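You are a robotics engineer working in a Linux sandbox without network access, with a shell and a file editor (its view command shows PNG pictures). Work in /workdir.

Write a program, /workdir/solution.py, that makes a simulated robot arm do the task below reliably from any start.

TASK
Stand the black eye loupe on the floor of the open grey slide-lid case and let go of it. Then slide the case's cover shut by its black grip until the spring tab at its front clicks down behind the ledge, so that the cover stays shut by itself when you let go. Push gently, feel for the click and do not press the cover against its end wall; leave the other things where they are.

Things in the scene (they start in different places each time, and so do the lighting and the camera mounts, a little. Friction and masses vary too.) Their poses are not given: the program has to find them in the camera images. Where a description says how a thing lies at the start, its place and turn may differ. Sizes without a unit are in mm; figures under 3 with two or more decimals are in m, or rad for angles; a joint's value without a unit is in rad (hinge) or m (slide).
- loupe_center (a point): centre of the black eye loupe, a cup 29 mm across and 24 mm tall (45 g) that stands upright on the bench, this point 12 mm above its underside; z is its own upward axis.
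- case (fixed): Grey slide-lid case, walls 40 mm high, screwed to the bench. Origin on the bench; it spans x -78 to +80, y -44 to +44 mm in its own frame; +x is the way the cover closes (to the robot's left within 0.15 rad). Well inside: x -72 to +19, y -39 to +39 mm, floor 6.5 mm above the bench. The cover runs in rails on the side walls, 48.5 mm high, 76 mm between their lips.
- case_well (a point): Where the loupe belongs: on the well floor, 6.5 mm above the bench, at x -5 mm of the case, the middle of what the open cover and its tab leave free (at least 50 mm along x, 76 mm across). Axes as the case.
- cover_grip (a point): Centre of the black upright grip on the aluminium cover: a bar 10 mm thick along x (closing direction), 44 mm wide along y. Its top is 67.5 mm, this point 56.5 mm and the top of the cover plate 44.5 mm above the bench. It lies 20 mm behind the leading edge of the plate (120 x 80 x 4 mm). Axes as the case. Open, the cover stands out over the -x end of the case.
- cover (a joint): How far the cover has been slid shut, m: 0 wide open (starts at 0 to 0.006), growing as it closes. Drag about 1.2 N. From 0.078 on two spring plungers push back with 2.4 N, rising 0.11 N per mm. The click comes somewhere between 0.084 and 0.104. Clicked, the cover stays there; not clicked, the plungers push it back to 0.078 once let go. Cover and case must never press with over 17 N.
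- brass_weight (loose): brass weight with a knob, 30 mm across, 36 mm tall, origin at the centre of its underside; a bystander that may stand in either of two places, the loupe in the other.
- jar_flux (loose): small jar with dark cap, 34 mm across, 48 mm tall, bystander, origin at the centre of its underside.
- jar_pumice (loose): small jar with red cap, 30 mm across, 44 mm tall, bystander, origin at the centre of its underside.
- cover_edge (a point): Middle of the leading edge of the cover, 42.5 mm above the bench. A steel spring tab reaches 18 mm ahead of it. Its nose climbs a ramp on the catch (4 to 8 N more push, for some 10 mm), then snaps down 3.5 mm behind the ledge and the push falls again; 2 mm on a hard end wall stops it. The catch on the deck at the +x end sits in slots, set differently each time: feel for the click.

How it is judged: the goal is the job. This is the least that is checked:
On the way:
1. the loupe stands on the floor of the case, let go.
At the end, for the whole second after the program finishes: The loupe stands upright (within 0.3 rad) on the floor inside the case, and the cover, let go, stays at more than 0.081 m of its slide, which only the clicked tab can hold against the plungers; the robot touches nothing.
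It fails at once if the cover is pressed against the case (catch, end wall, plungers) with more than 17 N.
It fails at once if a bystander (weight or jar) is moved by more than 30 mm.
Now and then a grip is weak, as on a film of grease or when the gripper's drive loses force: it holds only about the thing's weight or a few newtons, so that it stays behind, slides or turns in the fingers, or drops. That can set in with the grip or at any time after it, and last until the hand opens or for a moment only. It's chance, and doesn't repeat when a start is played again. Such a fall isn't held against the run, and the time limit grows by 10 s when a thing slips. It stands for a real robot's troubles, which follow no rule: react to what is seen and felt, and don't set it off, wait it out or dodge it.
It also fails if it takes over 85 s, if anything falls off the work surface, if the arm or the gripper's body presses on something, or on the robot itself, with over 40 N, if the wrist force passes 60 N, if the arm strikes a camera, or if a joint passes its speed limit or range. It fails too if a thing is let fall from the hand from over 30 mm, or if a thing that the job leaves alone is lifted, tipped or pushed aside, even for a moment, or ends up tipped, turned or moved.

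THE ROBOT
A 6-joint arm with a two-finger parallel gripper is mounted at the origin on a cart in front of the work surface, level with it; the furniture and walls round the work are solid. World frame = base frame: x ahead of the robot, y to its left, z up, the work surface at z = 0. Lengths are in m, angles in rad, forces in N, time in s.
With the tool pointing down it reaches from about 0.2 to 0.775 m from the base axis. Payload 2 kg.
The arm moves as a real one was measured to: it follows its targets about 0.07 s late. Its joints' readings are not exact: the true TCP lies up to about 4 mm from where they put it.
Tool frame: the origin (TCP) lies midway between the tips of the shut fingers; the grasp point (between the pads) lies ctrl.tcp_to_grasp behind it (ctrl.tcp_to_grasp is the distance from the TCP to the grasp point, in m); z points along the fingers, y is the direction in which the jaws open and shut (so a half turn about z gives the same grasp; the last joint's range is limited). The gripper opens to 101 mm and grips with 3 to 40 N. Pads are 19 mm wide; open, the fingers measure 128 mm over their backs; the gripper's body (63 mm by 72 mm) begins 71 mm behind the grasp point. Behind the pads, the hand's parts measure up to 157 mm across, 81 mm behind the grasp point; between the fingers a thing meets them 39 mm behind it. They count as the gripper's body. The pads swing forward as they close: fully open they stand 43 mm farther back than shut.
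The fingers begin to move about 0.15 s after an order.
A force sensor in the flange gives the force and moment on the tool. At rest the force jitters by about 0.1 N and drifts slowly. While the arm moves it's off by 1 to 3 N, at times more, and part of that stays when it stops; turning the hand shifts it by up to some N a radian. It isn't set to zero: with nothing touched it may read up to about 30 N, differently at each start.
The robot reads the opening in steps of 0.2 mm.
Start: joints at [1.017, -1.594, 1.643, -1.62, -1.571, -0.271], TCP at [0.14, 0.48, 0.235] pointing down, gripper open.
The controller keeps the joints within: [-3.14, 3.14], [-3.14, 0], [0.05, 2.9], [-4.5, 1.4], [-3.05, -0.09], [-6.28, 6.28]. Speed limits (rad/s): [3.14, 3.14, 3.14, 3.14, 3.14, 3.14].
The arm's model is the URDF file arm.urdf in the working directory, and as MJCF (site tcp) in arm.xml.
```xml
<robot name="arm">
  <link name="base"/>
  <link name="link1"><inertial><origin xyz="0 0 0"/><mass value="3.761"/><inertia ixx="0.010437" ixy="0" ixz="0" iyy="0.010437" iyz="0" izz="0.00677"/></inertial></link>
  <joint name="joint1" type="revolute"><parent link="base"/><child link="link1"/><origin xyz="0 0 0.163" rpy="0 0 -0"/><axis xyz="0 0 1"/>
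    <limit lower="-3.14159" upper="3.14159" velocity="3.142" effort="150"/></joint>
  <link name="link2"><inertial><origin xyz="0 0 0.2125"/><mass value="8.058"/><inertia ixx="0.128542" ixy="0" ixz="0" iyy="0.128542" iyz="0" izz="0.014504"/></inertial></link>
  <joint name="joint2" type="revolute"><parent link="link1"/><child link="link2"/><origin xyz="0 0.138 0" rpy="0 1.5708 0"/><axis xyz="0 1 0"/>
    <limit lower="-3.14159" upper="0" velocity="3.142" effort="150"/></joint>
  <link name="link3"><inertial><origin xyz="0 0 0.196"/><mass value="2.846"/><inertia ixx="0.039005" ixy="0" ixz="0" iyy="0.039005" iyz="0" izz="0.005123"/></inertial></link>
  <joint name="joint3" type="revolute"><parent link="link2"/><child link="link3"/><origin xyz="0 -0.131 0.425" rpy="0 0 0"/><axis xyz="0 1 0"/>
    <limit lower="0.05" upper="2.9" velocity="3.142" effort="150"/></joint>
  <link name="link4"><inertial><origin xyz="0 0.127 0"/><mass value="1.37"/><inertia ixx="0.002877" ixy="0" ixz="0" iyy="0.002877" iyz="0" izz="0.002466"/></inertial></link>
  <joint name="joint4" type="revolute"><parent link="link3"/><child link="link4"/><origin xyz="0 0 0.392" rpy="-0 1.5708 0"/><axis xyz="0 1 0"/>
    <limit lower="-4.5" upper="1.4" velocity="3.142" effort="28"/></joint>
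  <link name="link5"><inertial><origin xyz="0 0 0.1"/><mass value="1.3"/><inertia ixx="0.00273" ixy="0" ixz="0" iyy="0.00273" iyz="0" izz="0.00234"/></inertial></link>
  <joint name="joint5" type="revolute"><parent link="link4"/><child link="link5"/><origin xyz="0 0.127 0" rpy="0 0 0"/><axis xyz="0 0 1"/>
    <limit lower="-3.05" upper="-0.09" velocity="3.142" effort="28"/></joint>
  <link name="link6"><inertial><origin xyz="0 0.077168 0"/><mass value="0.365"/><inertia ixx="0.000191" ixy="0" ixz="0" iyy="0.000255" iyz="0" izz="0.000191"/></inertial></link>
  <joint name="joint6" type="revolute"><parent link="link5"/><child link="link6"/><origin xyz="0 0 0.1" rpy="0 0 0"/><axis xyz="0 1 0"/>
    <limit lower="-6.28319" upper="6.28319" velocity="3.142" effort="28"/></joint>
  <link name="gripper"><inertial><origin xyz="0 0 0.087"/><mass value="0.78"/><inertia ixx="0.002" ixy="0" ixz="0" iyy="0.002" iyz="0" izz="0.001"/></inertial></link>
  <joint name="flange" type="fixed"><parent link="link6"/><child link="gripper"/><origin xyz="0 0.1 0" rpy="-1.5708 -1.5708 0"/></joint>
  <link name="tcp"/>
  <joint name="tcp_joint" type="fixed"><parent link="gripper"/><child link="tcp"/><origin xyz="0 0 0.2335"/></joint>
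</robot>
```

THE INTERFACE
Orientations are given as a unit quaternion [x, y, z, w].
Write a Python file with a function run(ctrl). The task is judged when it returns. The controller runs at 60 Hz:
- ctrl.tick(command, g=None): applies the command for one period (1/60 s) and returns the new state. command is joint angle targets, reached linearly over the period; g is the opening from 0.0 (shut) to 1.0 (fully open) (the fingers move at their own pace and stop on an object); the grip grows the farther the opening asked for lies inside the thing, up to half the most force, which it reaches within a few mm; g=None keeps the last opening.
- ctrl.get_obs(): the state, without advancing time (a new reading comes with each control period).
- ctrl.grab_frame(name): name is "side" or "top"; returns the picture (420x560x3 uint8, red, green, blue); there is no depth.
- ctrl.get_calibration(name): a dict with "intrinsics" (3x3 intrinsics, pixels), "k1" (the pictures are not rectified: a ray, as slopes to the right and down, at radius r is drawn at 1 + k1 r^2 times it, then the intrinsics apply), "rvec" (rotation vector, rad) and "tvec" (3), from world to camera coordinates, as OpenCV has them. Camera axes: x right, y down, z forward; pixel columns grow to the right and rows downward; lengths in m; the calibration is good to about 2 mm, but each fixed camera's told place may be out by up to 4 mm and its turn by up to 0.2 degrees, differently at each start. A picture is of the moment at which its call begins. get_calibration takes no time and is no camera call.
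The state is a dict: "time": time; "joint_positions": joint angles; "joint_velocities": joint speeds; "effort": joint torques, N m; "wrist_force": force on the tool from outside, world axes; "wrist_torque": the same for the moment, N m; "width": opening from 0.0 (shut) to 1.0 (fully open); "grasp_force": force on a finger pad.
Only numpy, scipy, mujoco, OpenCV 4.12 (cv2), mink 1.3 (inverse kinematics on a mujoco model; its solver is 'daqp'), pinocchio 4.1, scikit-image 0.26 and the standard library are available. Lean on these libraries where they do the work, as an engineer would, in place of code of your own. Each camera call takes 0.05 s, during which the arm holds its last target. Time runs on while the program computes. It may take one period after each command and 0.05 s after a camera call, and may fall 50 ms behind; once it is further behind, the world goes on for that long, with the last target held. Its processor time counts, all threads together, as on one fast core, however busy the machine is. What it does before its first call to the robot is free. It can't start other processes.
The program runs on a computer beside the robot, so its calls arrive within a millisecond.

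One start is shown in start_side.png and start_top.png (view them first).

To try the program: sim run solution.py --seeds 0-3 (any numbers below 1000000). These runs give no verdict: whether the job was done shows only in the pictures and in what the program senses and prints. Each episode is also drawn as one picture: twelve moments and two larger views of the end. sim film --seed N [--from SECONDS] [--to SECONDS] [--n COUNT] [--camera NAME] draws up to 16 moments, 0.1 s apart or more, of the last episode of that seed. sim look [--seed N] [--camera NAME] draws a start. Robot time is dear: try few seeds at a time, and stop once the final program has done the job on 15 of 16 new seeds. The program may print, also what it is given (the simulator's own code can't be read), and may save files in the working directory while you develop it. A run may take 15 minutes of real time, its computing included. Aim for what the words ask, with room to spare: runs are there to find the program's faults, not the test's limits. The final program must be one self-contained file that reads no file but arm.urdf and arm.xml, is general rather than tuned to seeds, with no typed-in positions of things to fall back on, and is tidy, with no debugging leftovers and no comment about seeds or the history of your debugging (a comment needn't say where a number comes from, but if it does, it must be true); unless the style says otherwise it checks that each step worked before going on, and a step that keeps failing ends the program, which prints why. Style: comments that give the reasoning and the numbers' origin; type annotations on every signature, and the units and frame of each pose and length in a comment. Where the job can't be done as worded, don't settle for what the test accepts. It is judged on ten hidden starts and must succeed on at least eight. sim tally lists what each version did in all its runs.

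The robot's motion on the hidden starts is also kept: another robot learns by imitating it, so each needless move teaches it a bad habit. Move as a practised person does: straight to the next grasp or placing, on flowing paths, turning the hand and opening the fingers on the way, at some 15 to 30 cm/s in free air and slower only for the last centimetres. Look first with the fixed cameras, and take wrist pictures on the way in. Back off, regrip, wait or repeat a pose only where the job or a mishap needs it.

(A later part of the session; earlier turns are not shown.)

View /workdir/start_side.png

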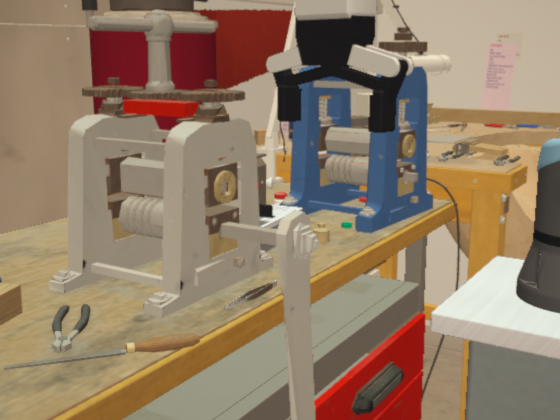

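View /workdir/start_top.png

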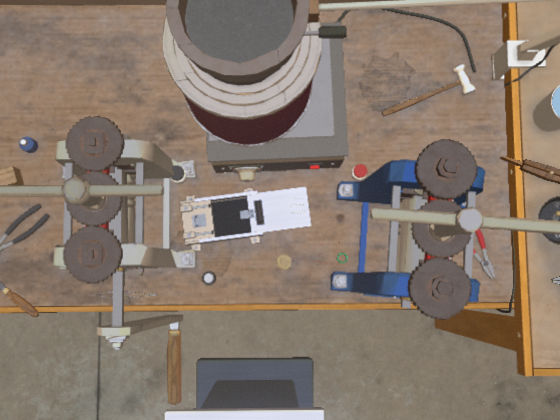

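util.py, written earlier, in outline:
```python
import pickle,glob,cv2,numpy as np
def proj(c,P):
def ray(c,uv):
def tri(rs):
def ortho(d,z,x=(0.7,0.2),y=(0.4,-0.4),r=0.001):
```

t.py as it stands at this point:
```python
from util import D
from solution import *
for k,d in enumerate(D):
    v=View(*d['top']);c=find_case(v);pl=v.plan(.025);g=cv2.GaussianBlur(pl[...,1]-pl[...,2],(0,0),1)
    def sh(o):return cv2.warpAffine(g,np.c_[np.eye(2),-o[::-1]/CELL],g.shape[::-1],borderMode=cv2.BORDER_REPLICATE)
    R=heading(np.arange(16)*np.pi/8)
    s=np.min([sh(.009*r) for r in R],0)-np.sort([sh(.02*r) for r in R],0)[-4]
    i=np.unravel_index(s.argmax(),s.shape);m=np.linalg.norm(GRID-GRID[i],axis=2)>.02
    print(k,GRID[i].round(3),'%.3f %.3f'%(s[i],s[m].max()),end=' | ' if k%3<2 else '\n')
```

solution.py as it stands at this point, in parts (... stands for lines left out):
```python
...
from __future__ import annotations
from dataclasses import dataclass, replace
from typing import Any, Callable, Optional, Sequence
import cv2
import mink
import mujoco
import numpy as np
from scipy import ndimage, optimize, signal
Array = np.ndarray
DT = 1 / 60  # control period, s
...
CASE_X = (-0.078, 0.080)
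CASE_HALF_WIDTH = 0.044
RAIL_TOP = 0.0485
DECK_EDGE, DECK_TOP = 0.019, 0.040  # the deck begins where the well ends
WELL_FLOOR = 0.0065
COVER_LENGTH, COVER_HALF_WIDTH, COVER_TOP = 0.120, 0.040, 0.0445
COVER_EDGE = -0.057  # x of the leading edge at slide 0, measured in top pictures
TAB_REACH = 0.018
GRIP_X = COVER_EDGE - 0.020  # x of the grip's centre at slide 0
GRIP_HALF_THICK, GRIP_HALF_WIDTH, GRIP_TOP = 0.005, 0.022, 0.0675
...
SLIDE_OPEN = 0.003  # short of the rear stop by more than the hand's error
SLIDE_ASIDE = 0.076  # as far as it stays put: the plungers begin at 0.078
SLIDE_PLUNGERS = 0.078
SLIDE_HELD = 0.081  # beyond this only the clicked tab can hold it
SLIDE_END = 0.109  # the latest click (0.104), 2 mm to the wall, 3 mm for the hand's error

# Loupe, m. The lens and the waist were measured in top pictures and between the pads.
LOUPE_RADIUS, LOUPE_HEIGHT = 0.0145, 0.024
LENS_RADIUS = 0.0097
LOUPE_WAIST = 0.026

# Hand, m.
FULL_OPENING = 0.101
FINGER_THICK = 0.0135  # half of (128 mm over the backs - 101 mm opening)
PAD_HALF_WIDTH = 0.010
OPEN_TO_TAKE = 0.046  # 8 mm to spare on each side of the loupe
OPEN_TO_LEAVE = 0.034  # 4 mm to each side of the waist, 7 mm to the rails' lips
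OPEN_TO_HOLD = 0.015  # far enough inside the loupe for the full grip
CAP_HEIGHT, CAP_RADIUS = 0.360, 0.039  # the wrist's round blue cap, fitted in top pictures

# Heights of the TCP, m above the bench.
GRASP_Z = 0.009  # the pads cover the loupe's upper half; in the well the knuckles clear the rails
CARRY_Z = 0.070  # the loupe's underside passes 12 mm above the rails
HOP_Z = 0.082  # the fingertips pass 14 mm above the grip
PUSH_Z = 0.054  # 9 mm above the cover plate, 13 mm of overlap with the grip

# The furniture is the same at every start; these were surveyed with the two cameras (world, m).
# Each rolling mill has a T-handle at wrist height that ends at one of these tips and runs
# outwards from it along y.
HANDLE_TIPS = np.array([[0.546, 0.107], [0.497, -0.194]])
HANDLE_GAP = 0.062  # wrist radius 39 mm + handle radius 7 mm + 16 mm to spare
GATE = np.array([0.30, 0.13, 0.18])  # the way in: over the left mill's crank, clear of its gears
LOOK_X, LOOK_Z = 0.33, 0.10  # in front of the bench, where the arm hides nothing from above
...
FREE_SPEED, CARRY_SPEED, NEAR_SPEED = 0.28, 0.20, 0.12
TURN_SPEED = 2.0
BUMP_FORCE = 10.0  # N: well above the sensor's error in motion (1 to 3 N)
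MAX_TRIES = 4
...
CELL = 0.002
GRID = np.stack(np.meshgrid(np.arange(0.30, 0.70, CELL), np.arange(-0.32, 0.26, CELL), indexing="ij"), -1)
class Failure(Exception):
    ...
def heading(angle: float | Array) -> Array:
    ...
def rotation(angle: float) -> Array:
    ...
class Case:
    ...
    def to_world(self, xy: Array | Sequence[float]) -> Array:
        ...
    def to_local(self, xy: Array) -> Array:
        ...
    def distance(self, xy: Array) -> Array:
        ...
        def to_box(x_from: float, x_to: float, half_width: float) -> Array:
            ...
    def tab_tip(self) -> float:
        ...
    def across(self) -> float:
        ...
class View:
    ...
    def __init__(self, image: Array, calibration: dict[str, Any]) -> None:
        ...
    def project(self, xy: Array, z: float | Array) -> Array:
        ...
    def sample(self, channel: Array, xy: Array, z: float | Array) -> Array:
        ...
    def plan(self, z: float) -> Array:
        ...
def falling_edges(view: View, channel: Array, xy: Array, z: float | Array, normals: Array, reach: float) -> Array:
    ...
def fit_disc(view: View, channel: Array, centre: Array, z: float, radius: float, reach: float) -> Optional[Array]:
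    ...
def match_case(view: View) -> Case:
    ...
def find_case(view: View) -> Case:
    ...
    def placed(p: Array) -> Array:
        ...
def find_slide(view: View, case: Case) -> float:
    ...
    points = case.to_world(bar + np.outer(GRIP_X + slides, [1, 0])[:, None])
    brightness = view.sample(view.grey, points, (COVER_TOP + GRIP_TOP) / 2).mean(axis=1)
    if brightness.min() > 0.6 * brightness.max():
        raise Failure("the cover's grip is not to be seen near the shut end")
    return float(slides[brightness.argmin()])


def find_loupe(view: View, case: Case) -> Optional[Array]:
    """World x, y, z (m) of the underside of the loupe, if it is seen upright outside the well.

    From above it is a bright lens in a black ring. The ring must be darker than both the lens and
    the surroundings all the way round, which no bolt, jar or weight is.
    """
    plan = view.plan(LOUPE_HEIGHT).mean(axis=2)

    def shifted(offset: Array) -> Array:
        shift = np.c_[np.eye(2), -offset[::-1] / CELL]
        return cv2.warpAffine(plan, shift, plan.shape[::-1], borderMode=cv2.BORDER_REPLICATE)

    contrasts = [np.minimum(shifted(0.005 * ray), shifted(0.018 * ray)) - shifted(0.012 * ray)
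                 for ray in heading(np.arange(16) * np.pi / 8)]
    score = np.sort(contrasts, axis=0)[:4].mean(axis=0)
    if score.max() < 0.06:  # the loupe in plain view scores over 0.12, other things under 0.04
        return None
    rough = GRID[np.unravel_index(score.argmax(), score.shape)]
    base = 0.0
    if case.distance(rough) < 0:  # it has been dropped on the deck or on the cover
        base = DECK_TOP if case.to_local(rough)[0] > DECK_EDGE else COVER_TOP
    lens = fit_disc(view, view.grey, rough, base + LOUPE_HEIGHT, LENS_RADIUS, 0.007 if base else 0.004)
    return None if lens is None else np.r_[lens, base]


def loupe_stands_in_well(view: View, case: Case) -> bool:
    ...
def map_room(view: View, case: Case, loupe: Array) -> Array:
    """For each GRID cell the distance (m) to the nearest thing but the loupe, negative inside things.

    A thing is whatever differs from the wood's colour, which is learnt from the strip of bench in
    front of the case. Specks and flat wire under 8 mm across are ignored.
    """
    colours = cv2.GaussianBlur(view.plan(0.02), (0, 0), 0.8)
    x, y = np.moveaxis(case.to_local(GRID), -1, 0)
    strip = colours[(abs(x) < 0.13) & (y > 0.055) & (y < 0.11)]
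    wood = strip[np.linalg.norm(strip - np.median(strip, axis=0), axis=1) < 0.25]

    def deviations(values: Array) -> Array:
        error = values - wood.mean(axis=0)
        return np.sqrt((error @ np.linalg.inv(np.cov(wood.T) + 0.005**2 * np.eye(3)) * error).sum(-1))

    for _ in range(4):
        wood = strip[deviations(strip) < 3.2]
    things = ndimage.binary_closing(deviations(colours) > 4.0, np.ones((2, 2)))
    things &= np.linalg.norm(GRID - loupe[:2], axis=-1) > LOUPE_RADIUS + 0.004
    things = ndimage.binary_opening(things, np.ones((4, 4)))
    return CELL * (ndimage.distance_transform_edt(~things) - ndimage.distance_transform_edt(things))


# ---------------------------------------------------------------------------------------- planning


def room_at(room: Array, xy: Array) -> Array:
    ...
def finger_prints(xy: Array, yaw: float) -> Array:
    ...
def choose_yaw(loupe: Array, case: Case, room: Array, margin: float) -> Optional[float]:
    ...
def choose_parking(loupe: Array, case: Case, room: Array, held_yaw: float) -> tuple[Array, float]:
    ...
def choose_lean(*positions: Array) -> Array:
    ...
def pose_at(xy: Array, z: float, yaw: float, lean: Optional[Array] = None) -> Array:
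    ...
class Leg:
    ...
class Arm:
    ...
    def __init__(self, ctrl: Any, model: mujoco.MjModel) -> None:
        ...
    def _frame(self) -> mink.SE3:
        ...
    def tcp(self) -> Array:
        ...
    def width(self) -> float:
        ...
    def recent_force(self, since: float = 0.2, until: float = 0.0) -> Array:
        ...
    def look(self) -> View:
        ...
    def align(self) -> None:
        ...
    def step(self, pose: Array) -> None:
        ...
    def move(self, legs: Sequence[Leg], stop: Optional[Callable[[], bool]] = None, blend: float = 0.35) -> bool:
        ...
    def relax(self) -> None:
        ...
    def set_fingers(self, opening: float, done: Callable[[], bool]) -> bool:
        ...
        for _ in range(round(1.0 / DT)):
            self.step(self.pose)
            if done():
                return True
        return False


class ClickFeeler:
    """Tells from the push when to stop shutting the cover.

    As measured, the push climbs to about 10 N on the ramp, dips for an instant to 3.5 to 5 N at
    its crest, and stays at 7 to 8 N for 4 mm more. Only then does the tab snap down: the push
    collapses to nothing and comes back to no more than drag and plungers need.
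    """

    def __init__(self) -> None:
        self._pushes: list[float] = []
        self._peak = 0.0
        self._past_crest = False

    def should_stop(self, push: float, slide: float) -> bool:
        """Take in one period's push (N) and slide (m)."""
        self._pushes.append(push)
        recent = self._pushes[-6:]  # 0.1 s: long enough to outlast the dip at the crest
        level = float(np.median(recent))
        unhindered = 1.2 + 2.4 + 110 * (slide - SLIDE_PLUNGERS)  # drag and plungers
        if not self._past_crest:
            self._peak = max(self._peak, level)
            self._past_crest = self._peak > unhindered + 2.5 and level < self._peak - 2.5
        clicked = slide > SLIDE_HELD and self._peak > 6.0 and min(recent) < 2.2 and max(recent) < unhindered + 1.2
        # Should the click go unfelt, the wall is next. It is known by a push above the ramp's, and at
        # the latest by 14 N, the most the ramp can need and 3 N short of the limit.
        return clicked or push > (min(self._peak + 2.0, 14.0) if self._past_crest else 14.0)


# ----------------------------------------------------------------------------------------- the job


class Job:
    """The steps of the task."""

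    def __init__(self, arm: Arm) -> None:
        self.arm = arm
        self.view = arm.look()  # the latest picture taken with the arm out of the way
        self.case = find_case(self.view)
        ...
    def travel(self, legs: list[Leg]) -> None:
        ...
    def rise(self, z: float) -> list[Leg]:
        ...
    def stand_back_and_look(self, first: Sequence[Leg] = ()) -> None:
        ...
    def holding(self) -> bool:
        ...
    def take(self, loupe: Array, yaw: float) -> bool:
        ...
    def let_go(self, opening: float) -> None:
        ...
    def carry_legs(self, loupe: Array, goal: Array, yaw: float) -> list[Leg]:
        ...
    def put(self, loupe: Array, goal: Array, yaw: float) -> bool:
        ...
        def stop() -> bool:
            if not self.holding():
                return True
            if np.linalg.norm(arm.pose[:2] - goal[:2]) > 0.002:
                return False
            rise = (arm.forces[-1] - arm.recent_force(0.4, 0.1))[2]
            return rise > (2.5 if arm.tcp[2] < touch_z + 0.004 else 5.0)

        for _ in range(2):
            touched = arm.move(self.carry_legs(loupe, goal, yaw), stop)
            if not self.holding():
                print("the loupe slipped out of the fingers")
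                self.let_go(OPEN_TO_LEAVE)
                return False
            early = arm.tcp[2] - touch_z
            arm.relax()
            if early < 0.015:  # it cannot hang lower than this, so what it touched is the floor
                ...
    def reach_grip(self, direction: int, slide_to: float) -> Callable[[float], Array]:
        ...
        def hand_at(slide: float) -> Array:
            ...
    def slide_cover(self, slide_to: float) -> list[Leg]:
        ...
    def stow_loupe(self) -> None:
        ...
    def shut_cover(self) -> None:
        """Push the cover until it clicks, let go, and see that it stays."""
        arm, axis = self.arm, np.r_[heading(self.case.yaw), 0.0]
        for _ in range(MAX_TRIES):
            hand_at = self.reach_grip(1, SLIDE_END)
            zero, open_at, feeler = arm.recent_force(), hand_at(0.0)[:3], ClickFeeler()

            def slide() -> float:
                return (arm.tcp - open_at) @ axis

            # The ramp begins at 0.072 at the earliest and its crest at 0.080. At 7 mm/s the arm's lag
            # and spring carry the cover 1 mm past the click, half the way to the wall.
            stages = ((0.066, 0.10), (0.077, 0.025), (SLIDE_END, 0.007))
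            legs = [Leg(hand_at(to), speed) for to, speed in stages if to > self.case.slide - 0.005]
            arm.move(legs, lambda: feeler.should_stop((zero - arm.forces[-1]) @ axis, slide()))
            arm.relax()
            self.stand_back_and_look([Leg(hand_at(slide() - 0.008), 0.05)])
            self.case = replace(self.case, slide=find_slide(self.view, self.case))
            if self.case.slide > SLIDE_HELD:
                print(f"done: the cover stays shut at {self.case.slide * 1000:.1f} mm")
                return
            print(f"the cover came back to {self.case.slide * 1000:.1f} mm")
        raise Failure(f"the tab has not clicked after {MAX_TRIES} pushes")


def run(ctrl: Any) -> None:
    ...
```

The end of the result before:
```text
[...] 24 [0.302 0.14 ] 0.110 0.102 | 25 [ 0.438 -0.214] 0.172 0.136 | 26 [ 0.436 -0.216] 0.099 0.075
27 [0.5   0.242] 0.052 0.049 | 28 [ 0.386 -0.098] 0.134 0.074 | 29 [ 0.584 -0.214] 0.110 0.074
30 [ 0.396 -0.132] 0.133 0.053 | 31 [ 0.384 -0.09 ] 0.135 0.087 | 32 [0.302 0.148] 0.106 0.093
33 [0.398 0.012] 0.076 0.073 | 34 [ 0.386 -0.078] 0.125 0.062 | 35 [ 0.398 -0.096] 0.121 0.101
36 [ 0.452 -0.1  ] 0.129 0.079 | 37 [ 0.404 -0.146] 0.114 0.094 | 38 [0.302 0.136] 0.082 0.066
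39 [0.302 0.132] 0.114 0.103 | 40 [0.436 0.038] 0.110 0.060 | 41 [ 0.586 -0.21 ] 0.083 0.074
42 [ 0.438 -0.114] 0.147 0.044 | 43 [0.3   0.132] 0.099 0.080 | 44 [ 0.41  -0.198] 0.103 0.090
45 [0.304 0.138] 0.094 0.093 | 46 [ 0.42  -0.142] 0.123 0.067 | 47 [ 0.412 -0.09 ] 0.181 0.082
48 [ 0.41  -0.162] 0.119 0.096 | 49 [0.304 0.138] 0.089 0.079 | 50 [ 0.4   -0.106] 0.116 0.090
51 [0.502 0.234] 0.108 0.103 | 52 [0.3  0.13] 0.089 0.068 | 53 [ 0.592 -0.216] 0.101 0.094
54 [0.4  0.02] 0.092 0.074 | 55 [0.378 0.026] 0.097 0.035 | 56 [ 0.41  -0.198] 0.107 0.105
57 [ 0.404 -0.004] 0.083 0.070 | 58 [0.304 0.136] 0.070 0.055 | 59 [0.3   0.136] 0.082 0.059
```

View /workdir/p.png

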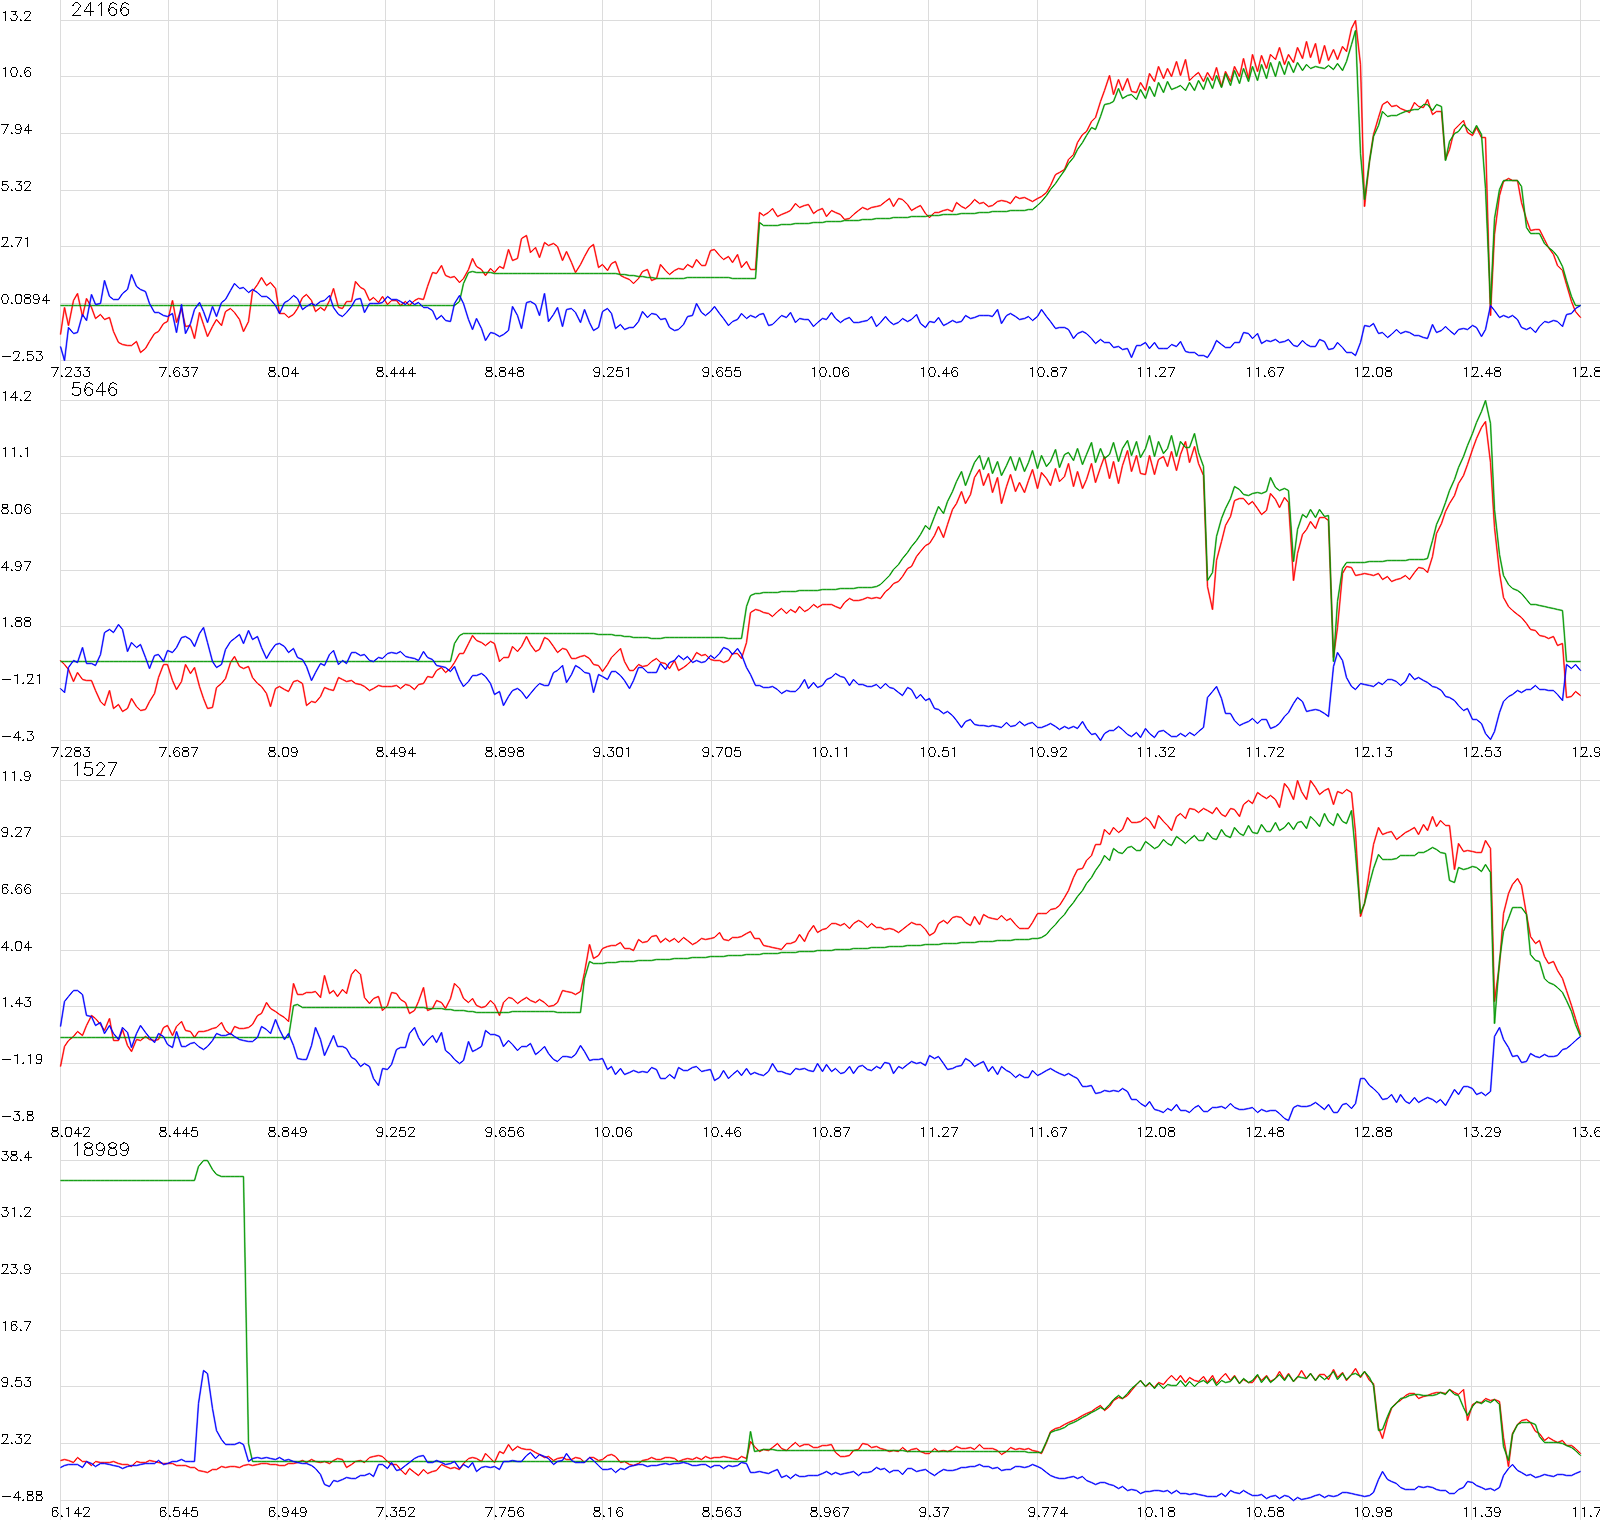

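```bash
cd /workdir; cat > ed.py <<'E'
import re
s=open('solution.py').read()
def rep(a,b):
    global s
    assert s.count(a)==1,(s.count(a),a);s=s.replace(a,b)
a=s.index('class ClickFeeler');b=s.index('# ----------------------------------------------------------------------------------------- the job')
s=s[:a]+'''class ClickFeeler:
    """Tells from the push when to stop shutting the cover.

    As measured, the push climbs to 9 to 13 N on the ramp, dips for an instant at its crest and
    stays at 7 to 9 N for nearly 4 mm more. Only then does the tab snap down, and the push collapses
    by some 7 N. The dips are judged against the push just before, as the sensor's zero wanders.
    """

    def __init__(self, not_before: float) -> None:
        self._not_before = not_before  # slide up to which the tab is known not to click, m
        self._pushes: list[float] = []
        self._peak = 0.0
        self._crest: Optional[float] = None  # slide at the crest, m
        self._stop_at = np.inf  # slide, m

    def should_stop(self, push: float, slide: float) -> bool:
        """Take in one period's push (N) and slide (m)."""
        level = float(np.median(self._pushes[-8:] or [push]))
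        self._pushes.append(push)
        if self._crest is None:
            self._peak = max(self._peak, level)
            if level > 6.0 and slide > SLIDE_PLUNGERS - 0.002 and level - push > 2.5:
                self._crest = slide
                self._stop_at = slide + 0.0052  # should the click go unfelt: between it and the wall
            return push > 15.5  # the ramp needs 14 N at most, and 17 N does harm
        if slide > self._crest + 0.002 and level - push > 4.5:
            self._stop_at = min(self._stop_at, slide + 0.0004)  # lets the tab drop fully
        at_wall = push > min(self._peak + 1.0, 14.0)  # past the crest nothing else is harder than the ramp
        return at_wall or slide > max(self._stop_at, self._not_before)


'''+s[b:]
rep('''        for _ in range(MAX_TRIES):
            hand_at = self.reach_grip(1, SLIDE_END)
            zero, open_at, feeler = arm.recent_force(), hand_at(0.0)[:3], ClickFeeler()
''','''        not_before = SLIDE_HELD
        for _ in range(MAX_TRIES):
            hand_at = self.reach_grip(1, SLIDE_END)
            zero, open_at, feeler = arm.recent_force(), hand_at(0.0)[:3], ClickFeeler(not_before)
''')
rep('''            self.stand_back_and_look([Leg(hand_at(slide() - 0.008), 0.05)])
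''','''            not_before = slide() + 0.002
            self.stand_back_and_look([Leg(hand_at(slide() - 0.008), 0.05)])
''')
rep('''def find_loupe(view''','''def on_circle(plan: Array, radius: float) -> Array:
    """For each GRID cell, a one-channel plan's values at 16 points `radius` (m) from it, stacked in front."""
    return np.array([cv2.warpAffine(plan, np.c_[np.eye(2), -radius * ray[::-1] / CELL], plan.shape[::-1],
                                    borderMode=cv2.BORDER_REPLICATE) for ray in heading(np.arange(16) * np.pi / 8)])


def find_loupe(view''')
a=s.index('\n    def shifted(');b=s.index('    score = np.sort(contrasts')
s=s[:a]+'    contrasts = np.minimum(on_circle(plan, 0.005), on_circle(plan, 0.018)) - on_circle(plan, 0.012)\n'+s[b:]
rep('''    things = ndimage.binary_opening(things, np.ones((4, 4)))
''','''    things = ndimage.binary_opening(things, np.ones((4, 4)))
    # In bright light brass is close to wood, so the weight is also sought as a disc yellower than its surroundings.
    yellow = colours[..., 1] - colours[..., 2]
    discs = on_circle(yellow, 0.009).min(axis=0) - np.sort(on_circle(yellow, 0.020), axis=0)[-4]
    centres = (discs > 0.035) & (discs == ndimage.maximum_filter(discs, 15))
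    things |= CELL * ndimage.distance_transform_edt(~centres) < WEIGHT_RADIUS + 0.002
''')
rep('''LOUPE_WAIST = 0.026
''','''LOUPE_WAIST = 0.026
WEIGHT_RADIUS = 0.015  # the brass weight, the one bystander that may stand near the loupe
''')
open('solution.py','w').write(s)
E
python ed.py
cat > t.py <<'E'
from util import D
from solution import *
T=[]
for d in D:
    v=View(*d['top']);c=find_case(v);l=find_loupe(v,c);m=map_room(v,c,l if l is not None else np.zeros(3))<0
    im=(np.exp(v.plan(.02))-10).clip(0,255).astype('u1');im[m]=im[m]//4*3+np.uint8([0,0,60]);T.append(im[20:105,60:230][::-1,::-1])
cv2.imwrite('m0.png',cv2.resize(np.vstack([np.hstack(T[i*6:i*6+6]) for i in range(10)]),None,fx=1.8,fy=1.8)[...,::-1])
E
python t.py; cat solution.py tail.py > dev.py; for s in 1 11 20 58; do sim run dev.py --seeds $s-$s; done
```

View /workdir/m0.png

```text
seed 1: ran (14.86 s, 0.07 s of it while the program computed)
  peaks (forces smoothed over 0.04 s; joint_speed as a share of its limit): {'wrist_N': 12.71, 'joint_speed': 0.35}
  printed:
      t2.9 offset [-5.9, 5.8]
      t4.3 take [440.5, 70.2, 0.0] yaw 0.13 True case [538.6, -40.0]
      t6.9 put True early -0.6
      stop at 91.9 peak 12.6 max 13.1 [9.  8.5 9.2 8.7 4.5 0.  4.2 5.6]
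    done: the cover stays shut at 93.0 mm
      trackerr 0.7 at 13.3; Fmax 13.2 at 11.5
      log 5171
seed 1 drawn, picture: /workdir/pics/film_70_1.png
1 run
seed 11: ran (29.52 s, 0.14 s of it while the program computed)
  peaks (forces smoothed over 0.04 s; joint_speed as a share of its limit): {'wrist_N': 11.7, 'joint_speed': 0.3}
  printed:
    the loupe is under the cover's overhang or too near it: sliding the cover aside
      t3.3 offset [-7.2, 2.6]
      t7.9 offset [-7.1, 2.8]
      t9.3 take [460.6, -133.1, 0.0] yaw -0.14 True case [511.0, 14.6]
      t11.5 put True early 0.5
      t16.1 offset [-7.8, 2.9]
      t17.5 take [408.0, -86.0, 0.0] yaw -0.14 True case [511.0, 14.6]
      t19.6 put False early 5.3
      stop at 96.0 peak 11.0 max 11.6 [ 8.   8.2  8.   7.7  7.9  8.   0.1 -0.6]
    done: the cover stays shut at 93.8 mm
      trackerr 0.8 at 26.8; Fmax 18.9 at 19.4
      log 32345
seed 11 drawn, picture: /workdir/pics/film_71_11.png
1 run
seed 20: ran (15.87 s, 0.07 s of it while the program computed)
  peaks (forces smoothed over 0.04 s; joint_speed as a share of its limit): {'wrist_N': 11.64, 'joint_speed': 0.28}
  printed:
      t3.4 offset [-3.0, -0.7]
      t4.8 take [411.2, -159.7, 0.0] yaw -0.95 True case [485.9, -11.2]
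      t7.5 put True early -0.4
      stop at 96.8 peak 11.3 max 11.9 [ 8.   7.8  7.9  8.2  8.   8.2  3.3 -1.2]
    done: the cover stays shut at 95.3 mm
      trackerr 0.7 at 14.4; Fmax 12.9 at 12.5
      log 49590
seed 20 drawn, picture: /workdir/pics/film_72_20.png
1 run
seed 58: ran (30.66 s, 0.17 s of it while the program computed)
  peaks (forces smoothed over 0.04 s; joint_speed as a share of its limit): {'wrist_N': 10.84, 'joint_speed': 0.3}
  printed:
    the loupe is under the cover's overhang or too near it: sliding the cover aside
      t3.4 offset [-1.6, 1.6]
      t8.3 offset [-2.1, 1.0]
      t9.6 take [494.1, -159.7, 0.0] yaw -0.09 True case [526.7, -26.1]
      t11.7 put True early 1.3
      t16.5 offset [-1.7, 1.7]
      t17.9 take [428.0, -150.0, 0.0] yaw -0.09 True case [526.7, -26.1]
      t20.1 put False early 3.2
      stop at 98.6 peak 10.5 max 11.5 [ 8.5  8.5  8.1  7.9  3.8 -0.4  4.   5.6]
    done: the cover stays shut at 97.0 mm
      trackerr 0.9 at 6.8; Fmax 13.1 at 19.9
      log 22577
seed 58 drawn, picture: /workdir/pics/film_73_58.png
1 run
```

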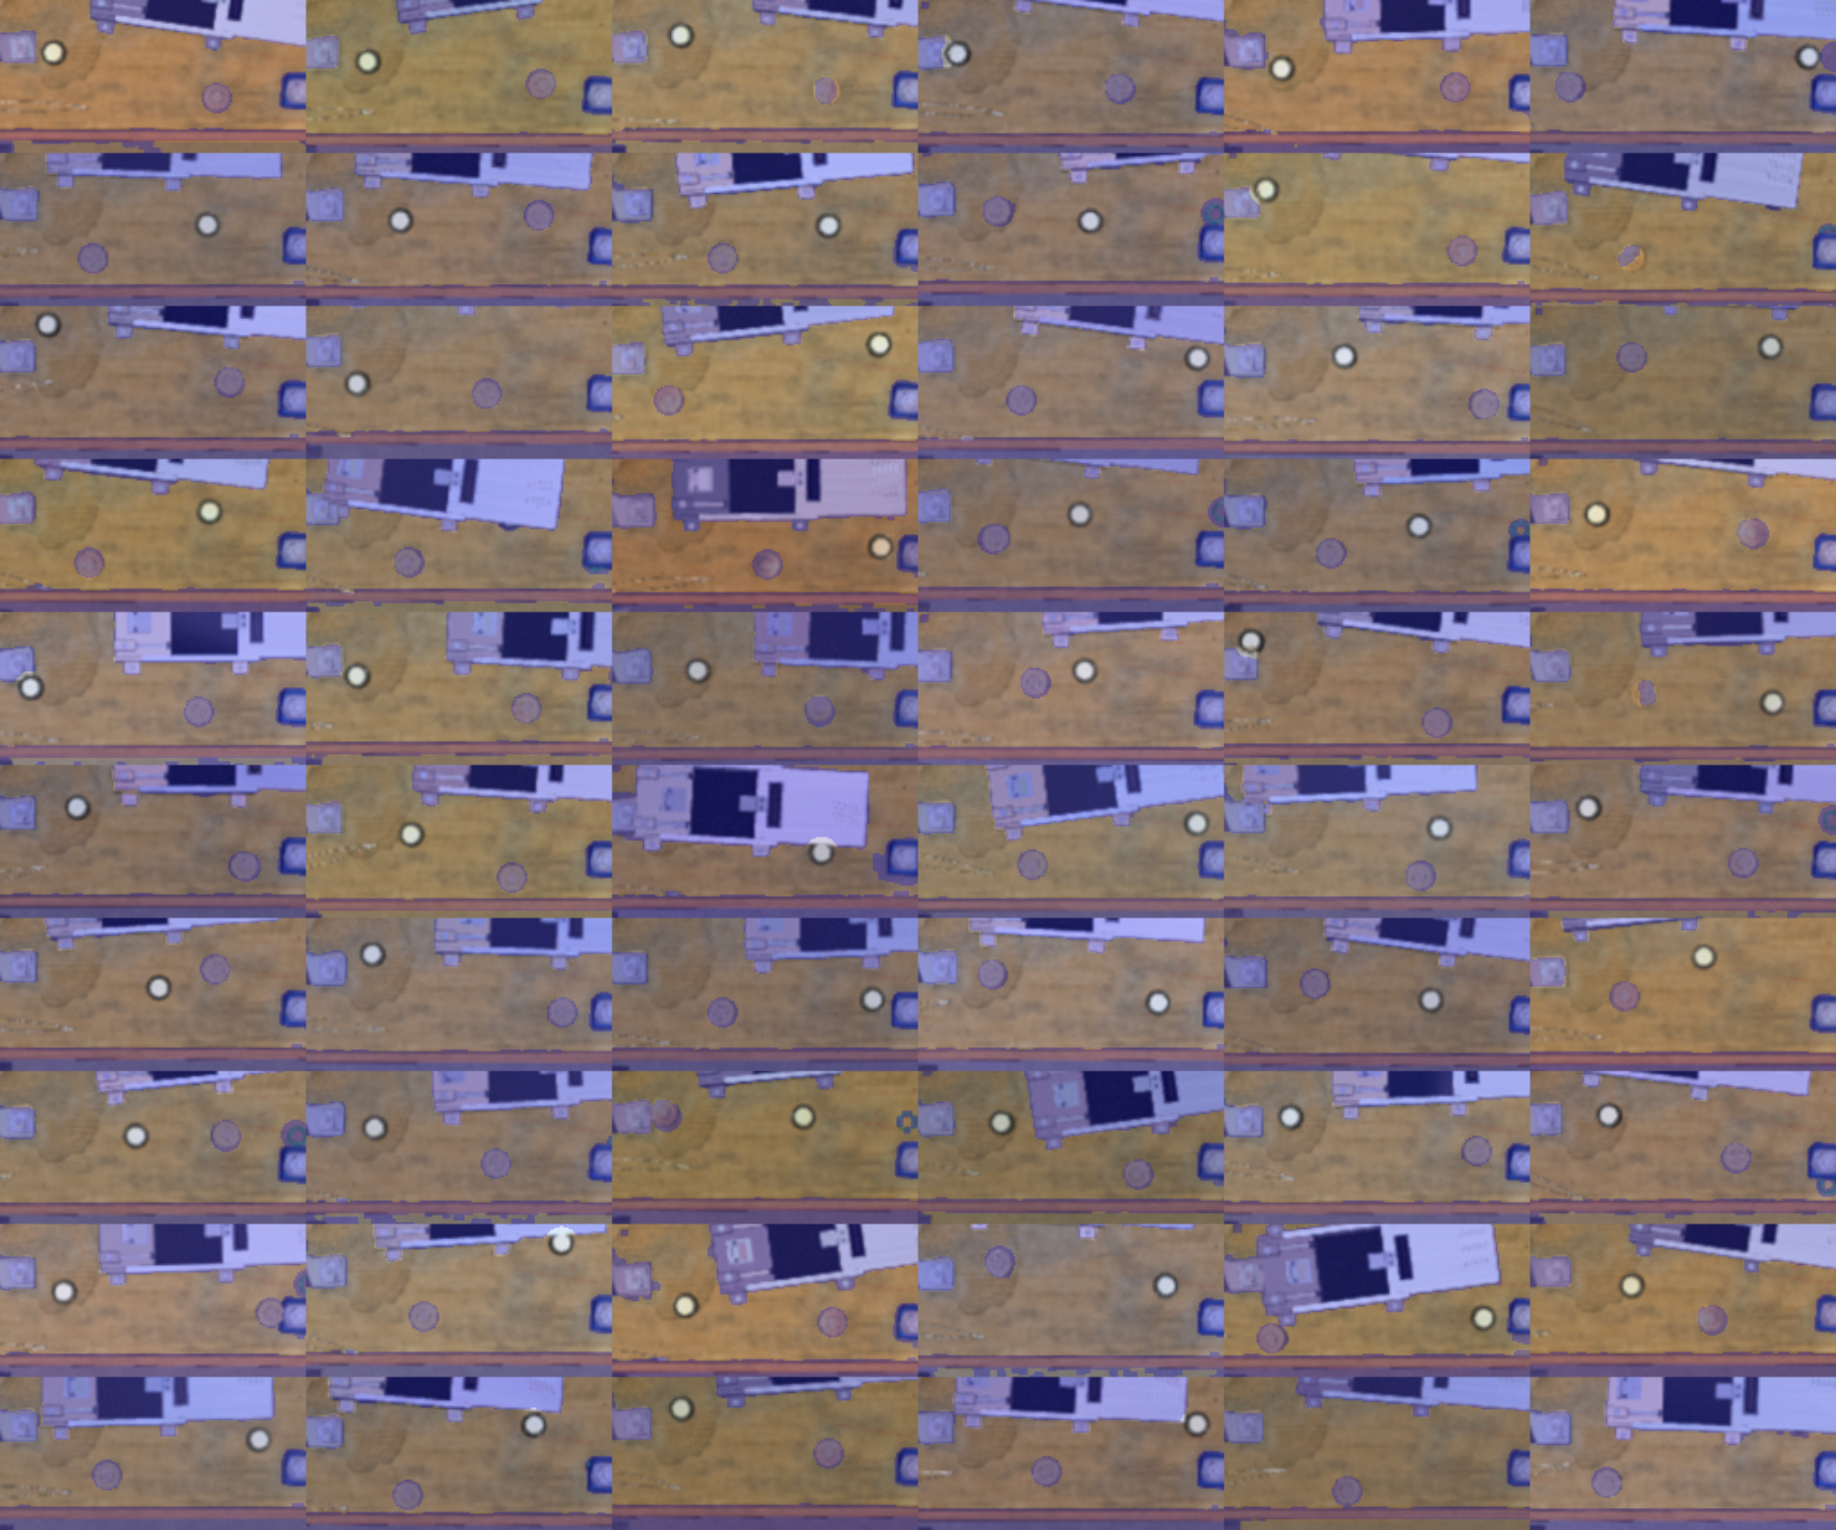

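```bash
cd /workdir; python - <<'E'
from util import *
P=[];T=[]
for k in (32345,22577):
    e=pickle.load(open(f'logs/{k}.pk','rb'));L=e['L'];B=e['B'];t=L[:,0];F=L[:,13:16]-L[0,13:16];m=(t>8)&(t<21)
    P+=[('F',t[m],F[m].T),('w gf z',t[m],[L[m,16]*101,L[m,17],B[m,2].clip(0,.05)*1e3])]
    print([round(f[0],1) for f in e['F']])
    T.append(np.hstack([cv2.resize(e['F'][i][1][150:310,200:360],None,fx=3,fy=3,interpolation=cv2.INTER_CUBIC) for i in(2,4,5,6)]))
plot(P,'p.png');cv2.imwrite('m0.png',np.vstack(T)[...,::-1])
E
```

View /workdir/p.png

View /workdir/m0.png

```text
[0.1, 3.3, 6.8, 8.0, 16.2, 21.0, 28.2]
[0.1, 3.5, 7.0, 8.3, 16.5, 21.6, 29.4]
```

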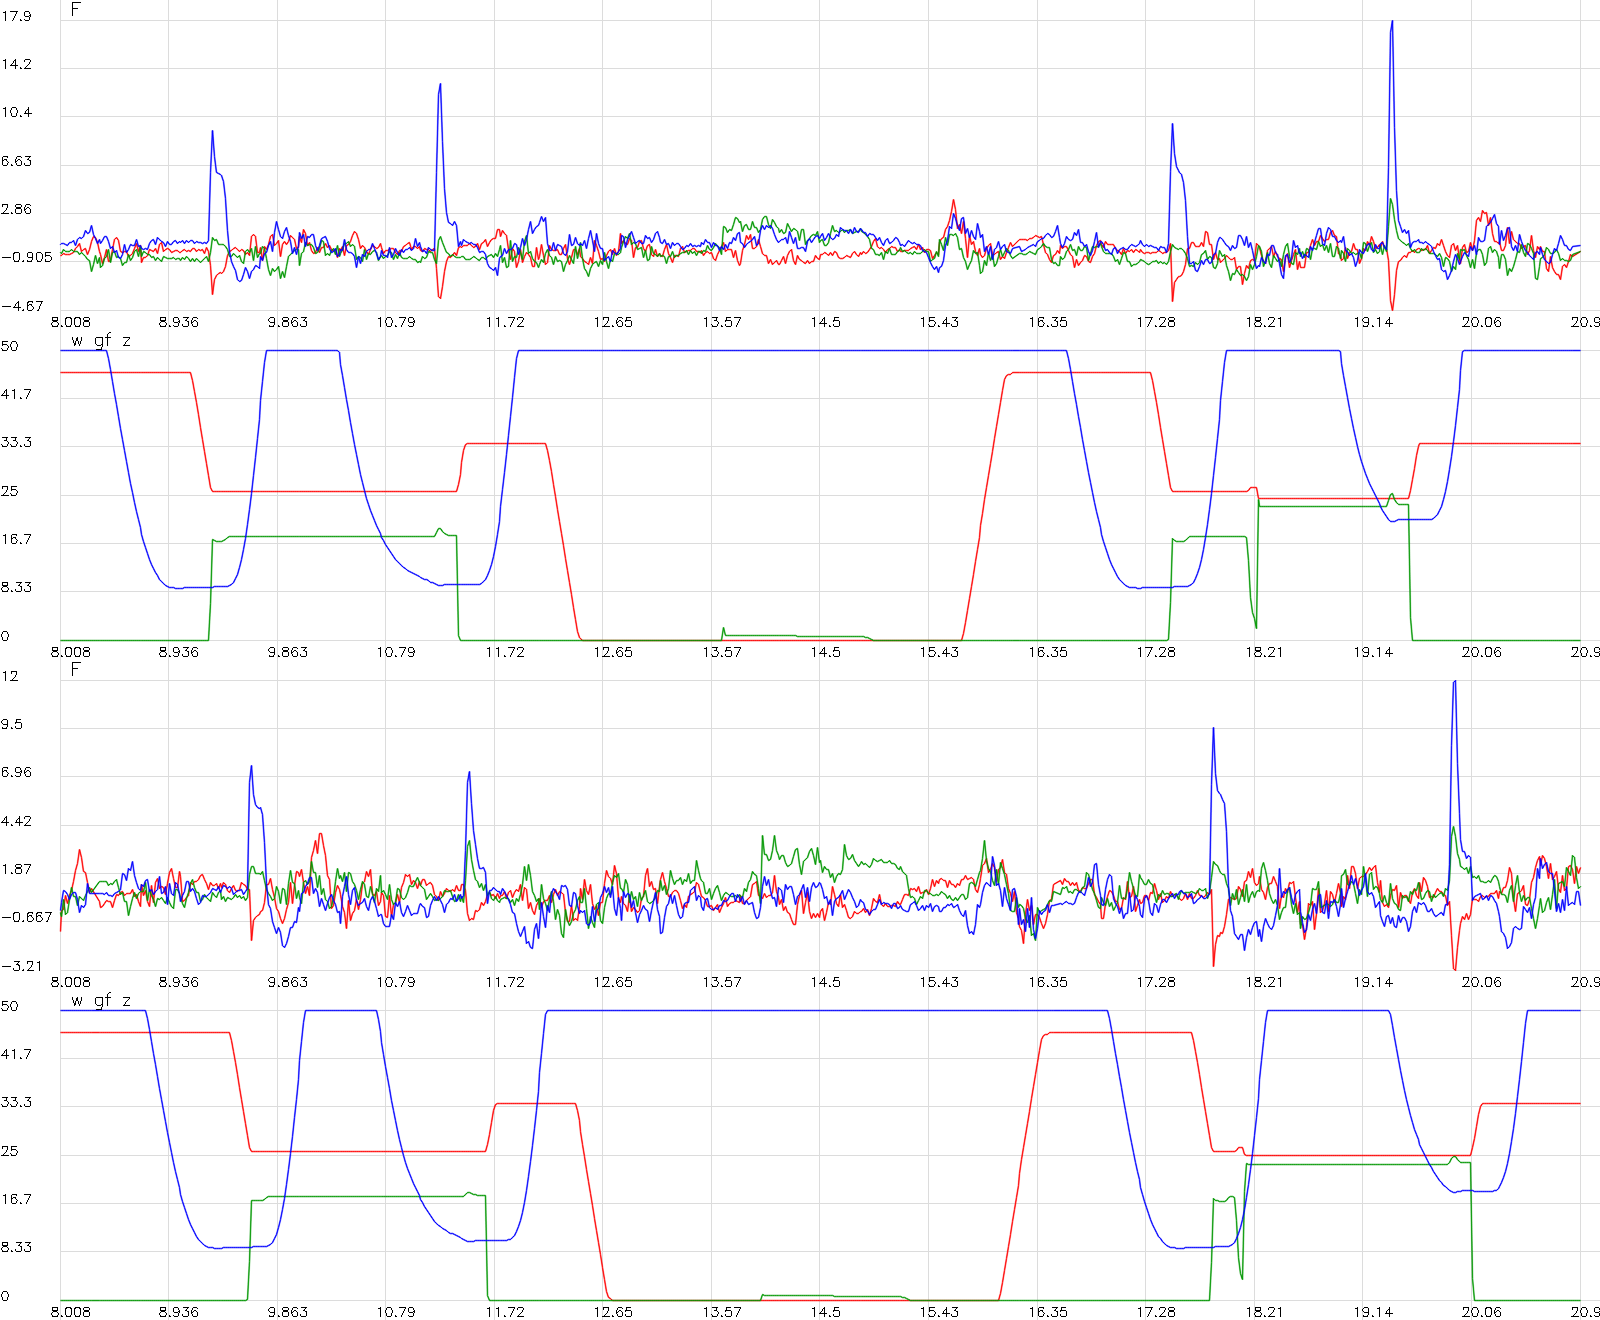

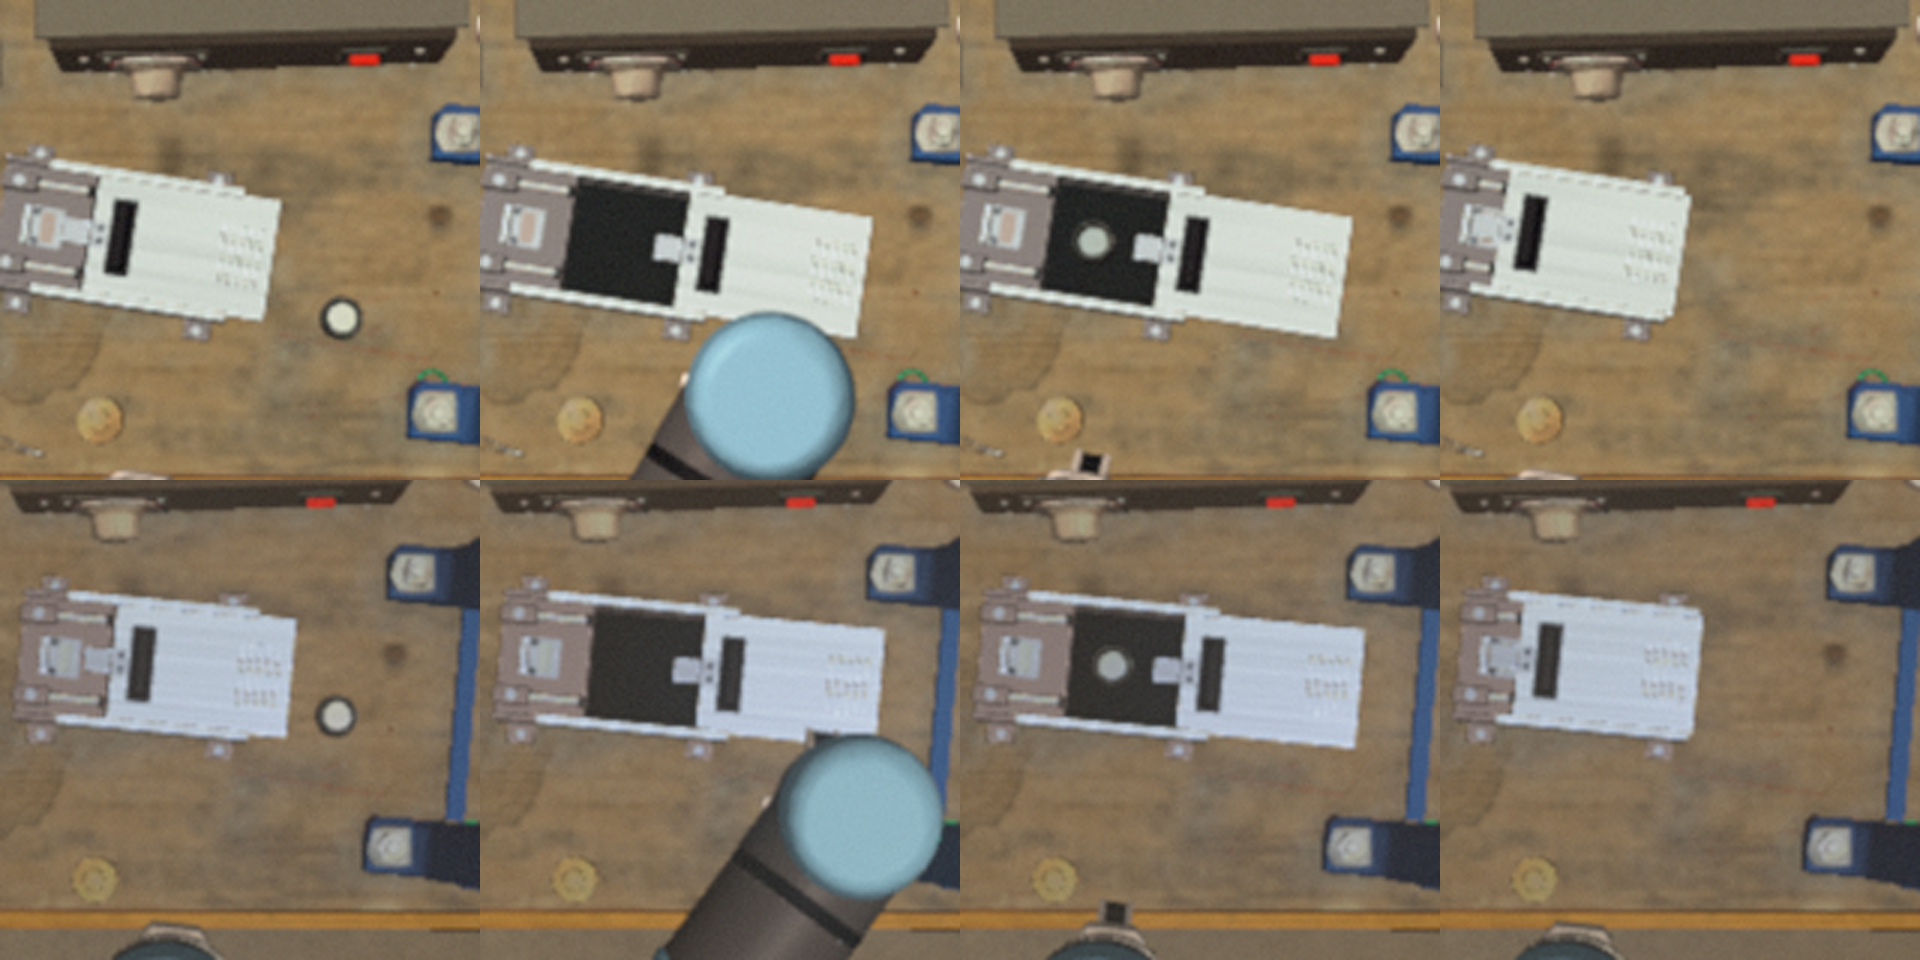

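```bash
cd /workdir; cat > ed.py <<'E'
s=open('solution.py').read()
def rep(a,b):
    global s
    assert s.count(a)==1,(s.count(a),a);s=s.replace(a,b)
rep("GRASP_Z = 0.009  # the pads cover the loupe's upper half; in the well the knuckles clear the rails","GRASP_Z = 0.007  # the pads cover the loupe's upper 15 mm; in the well the knuckles clear the rails")
rep("passes 12 mm above","passes 14 mm above")
rep("centres = (discs > 0.035) & (discs == ndimage.maximum_filter(discs, 15))","discs[yellow < np.mean(wood[:, 1] - wood[:, 2]) + 0.03] = 0\n    centres = (discs > 0.035) & (discs == ndimage.maximum_filter(discs, 15))")
rep("if early < 0.015:","if early < 0.018:")
open('solution.py','w').write(s)
E
python ed.py
cat > hook.py <<'E'
_st={}
def HOOK(s,g):
    if not s.L: return g
    t=s.L[-1][0]
    if 't0' not in _st and s.L[-1][17]>8: _st['t0']=t
    if 't0' in _st and 0<t-_st['t0']-DELAY<.25: return .30
    return g
E
i=0; for p in "4 0.1" "6 0.4" "7 0.55" "8 0.7" "9 0.85" "10 0.65"; do set -- $p; (cat solution.py tail.py hook.py; echo "DELAY=$2") > drop.py; sim run drop.py --seeds $1-$1 | grep -v -e peaks -e printed -e '1 run'; done
```

```text
seed 4: ran (19.57 s, 0.14 s of it while the program computed)
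      t2.9 offset [-5.8, 5.0]
      t4.3 take [449.2, 94.8, 0.0] yaw -0.04 True case [544.9, -45.6]
    the loupe slipped out of the fingers
      t5.2 put False early 56.0
      t7.0 offset [-5.7, 4.9]
      t8.4 take [449.6, 92.6, 0.0] yaw -0.04 True case [544.9, -45.6]
      t11.2 put True early -0.6
      stop at 95.6 peak 11.4 max 13.2 [8.1 8.9 8.5 8.2 8.6 8.1 0.4 3.5]
    done: the cover stays shut at 96.5 mm
      trackerr 0.8 at 16.8; Fmax 13.3 at 16.3
      log 53708
seed 4 drawn, picture: /workdir/pics/film_74_4.png
seed 6: ran (8.17 s, 0.08 s of it while the program computed)
      t3.2 offset [-4.1, 3.3]
      t4.6 take [429.3, -91.6, 0.0] yaw -0.04 True case [526.5, 4.3]
    the loupe slipped out of the fingers
      t5.8 put False early 56.5
    giving up: the loupe is not to be seen standing where the fingers can reach it
      trackerr 1.0 at 5.6; Fmax 14.7 at 4.6
      log 18658
seed 6 drawn, picture: /workdir/pics/film_75_6.png
seed 7: ran (18.85 s, 0.13 s of it while the program computed)
      t2.9 offset [-6.1, 0.8]
      t4.3 take [434.0, 34.1, 0.0] yaw -0.78 True case [522.2, -0.2]
    the loupe slipped out of the fingers
      t5.0 put False early 25.2
      t6.8 offset [-6.4, 0.9]
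      t8.2 take [435.9, 32.5, 0.0] yaw -0.87 True case [522.2, -0.2]
      t10.6 put True early -0.6
      stop at 94.9 peak 10.3 max 10.7 [7.7 8.  7.7 8.  4.1 0.  3.6 4.9]
    done: the cover stays shut at 95.3 mm
      trackerr 0.8 at 6.7; Fmax 13.8 at 10.3
      log 10937
seed 7 drawn, picture: /workdir/pics/film_76_7.png
seed 8: ran (8.61 s, 0.07 s of it while the program computed)
      t3.3 offset [-2.5, 1.7]
      t4.6 take [428.2, -101.8, 0.0] yaw -0.26 True case [511.5, -13.3]
    the loupe slipped out of the fingers
      t6.1 put False early 44.4
    giving up: the loupe is not to be seen standing where the fingers can reach it
      trackerr 0.9 at 7.1; Fmax 10.2 at 4.6
      log 1866
seed 8 drawn, picture: /workdir/pics/film_77_8.png
seed 9: ran (8.85 s, 0.08 s of it while the program computed)
      t3.1 offset [0.2, 4.6]
      t4.5 take [433.4, -52.5, 0.0] yaw -0.35 True case [539.2, -97.0]
    the loupe slipped out of the fingers
      t6.2 put False early 26.5
    giving up: the loupe is not to be seen standing where the fingers can reach it
      trackerr 0.7 at 7.3; Fmax 13.3 at 4.5
      log 21915
seed 9 drawn, picture: /workdir/pics/film_78_9.png
seed 10: ran (19.28 s, 0.15 s of it while the program computed)
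      t3.0 offset [-3.0, 2.9]
      t4.4 take [468.5, 92.1, 0.0] yaw 0.42 True case [553.6, -47.2]
    the loupe slipped out of the fingers
      t5.8 put False early 56.5
      t8.1 offset [-2.9, 3.2]
      t9.4 take [492.7, 27.8, 0.0] yaw 1.11 True case [553.6, -47.2]
      t11.9 put True early -0.5
      stop at 88.1 peak 10.8 max 12.1 [8.2 8.2 7.7 8.2 7.6 8.2 0.3 3.1]
    done: the cover stays shut at 89.3 mm
      trackerr 0.8 at 17.8; Fmax 12.4 at 15.9
      log 16754
seed 10 drawn, picture: /workdir/pics/film_79_10.png
```

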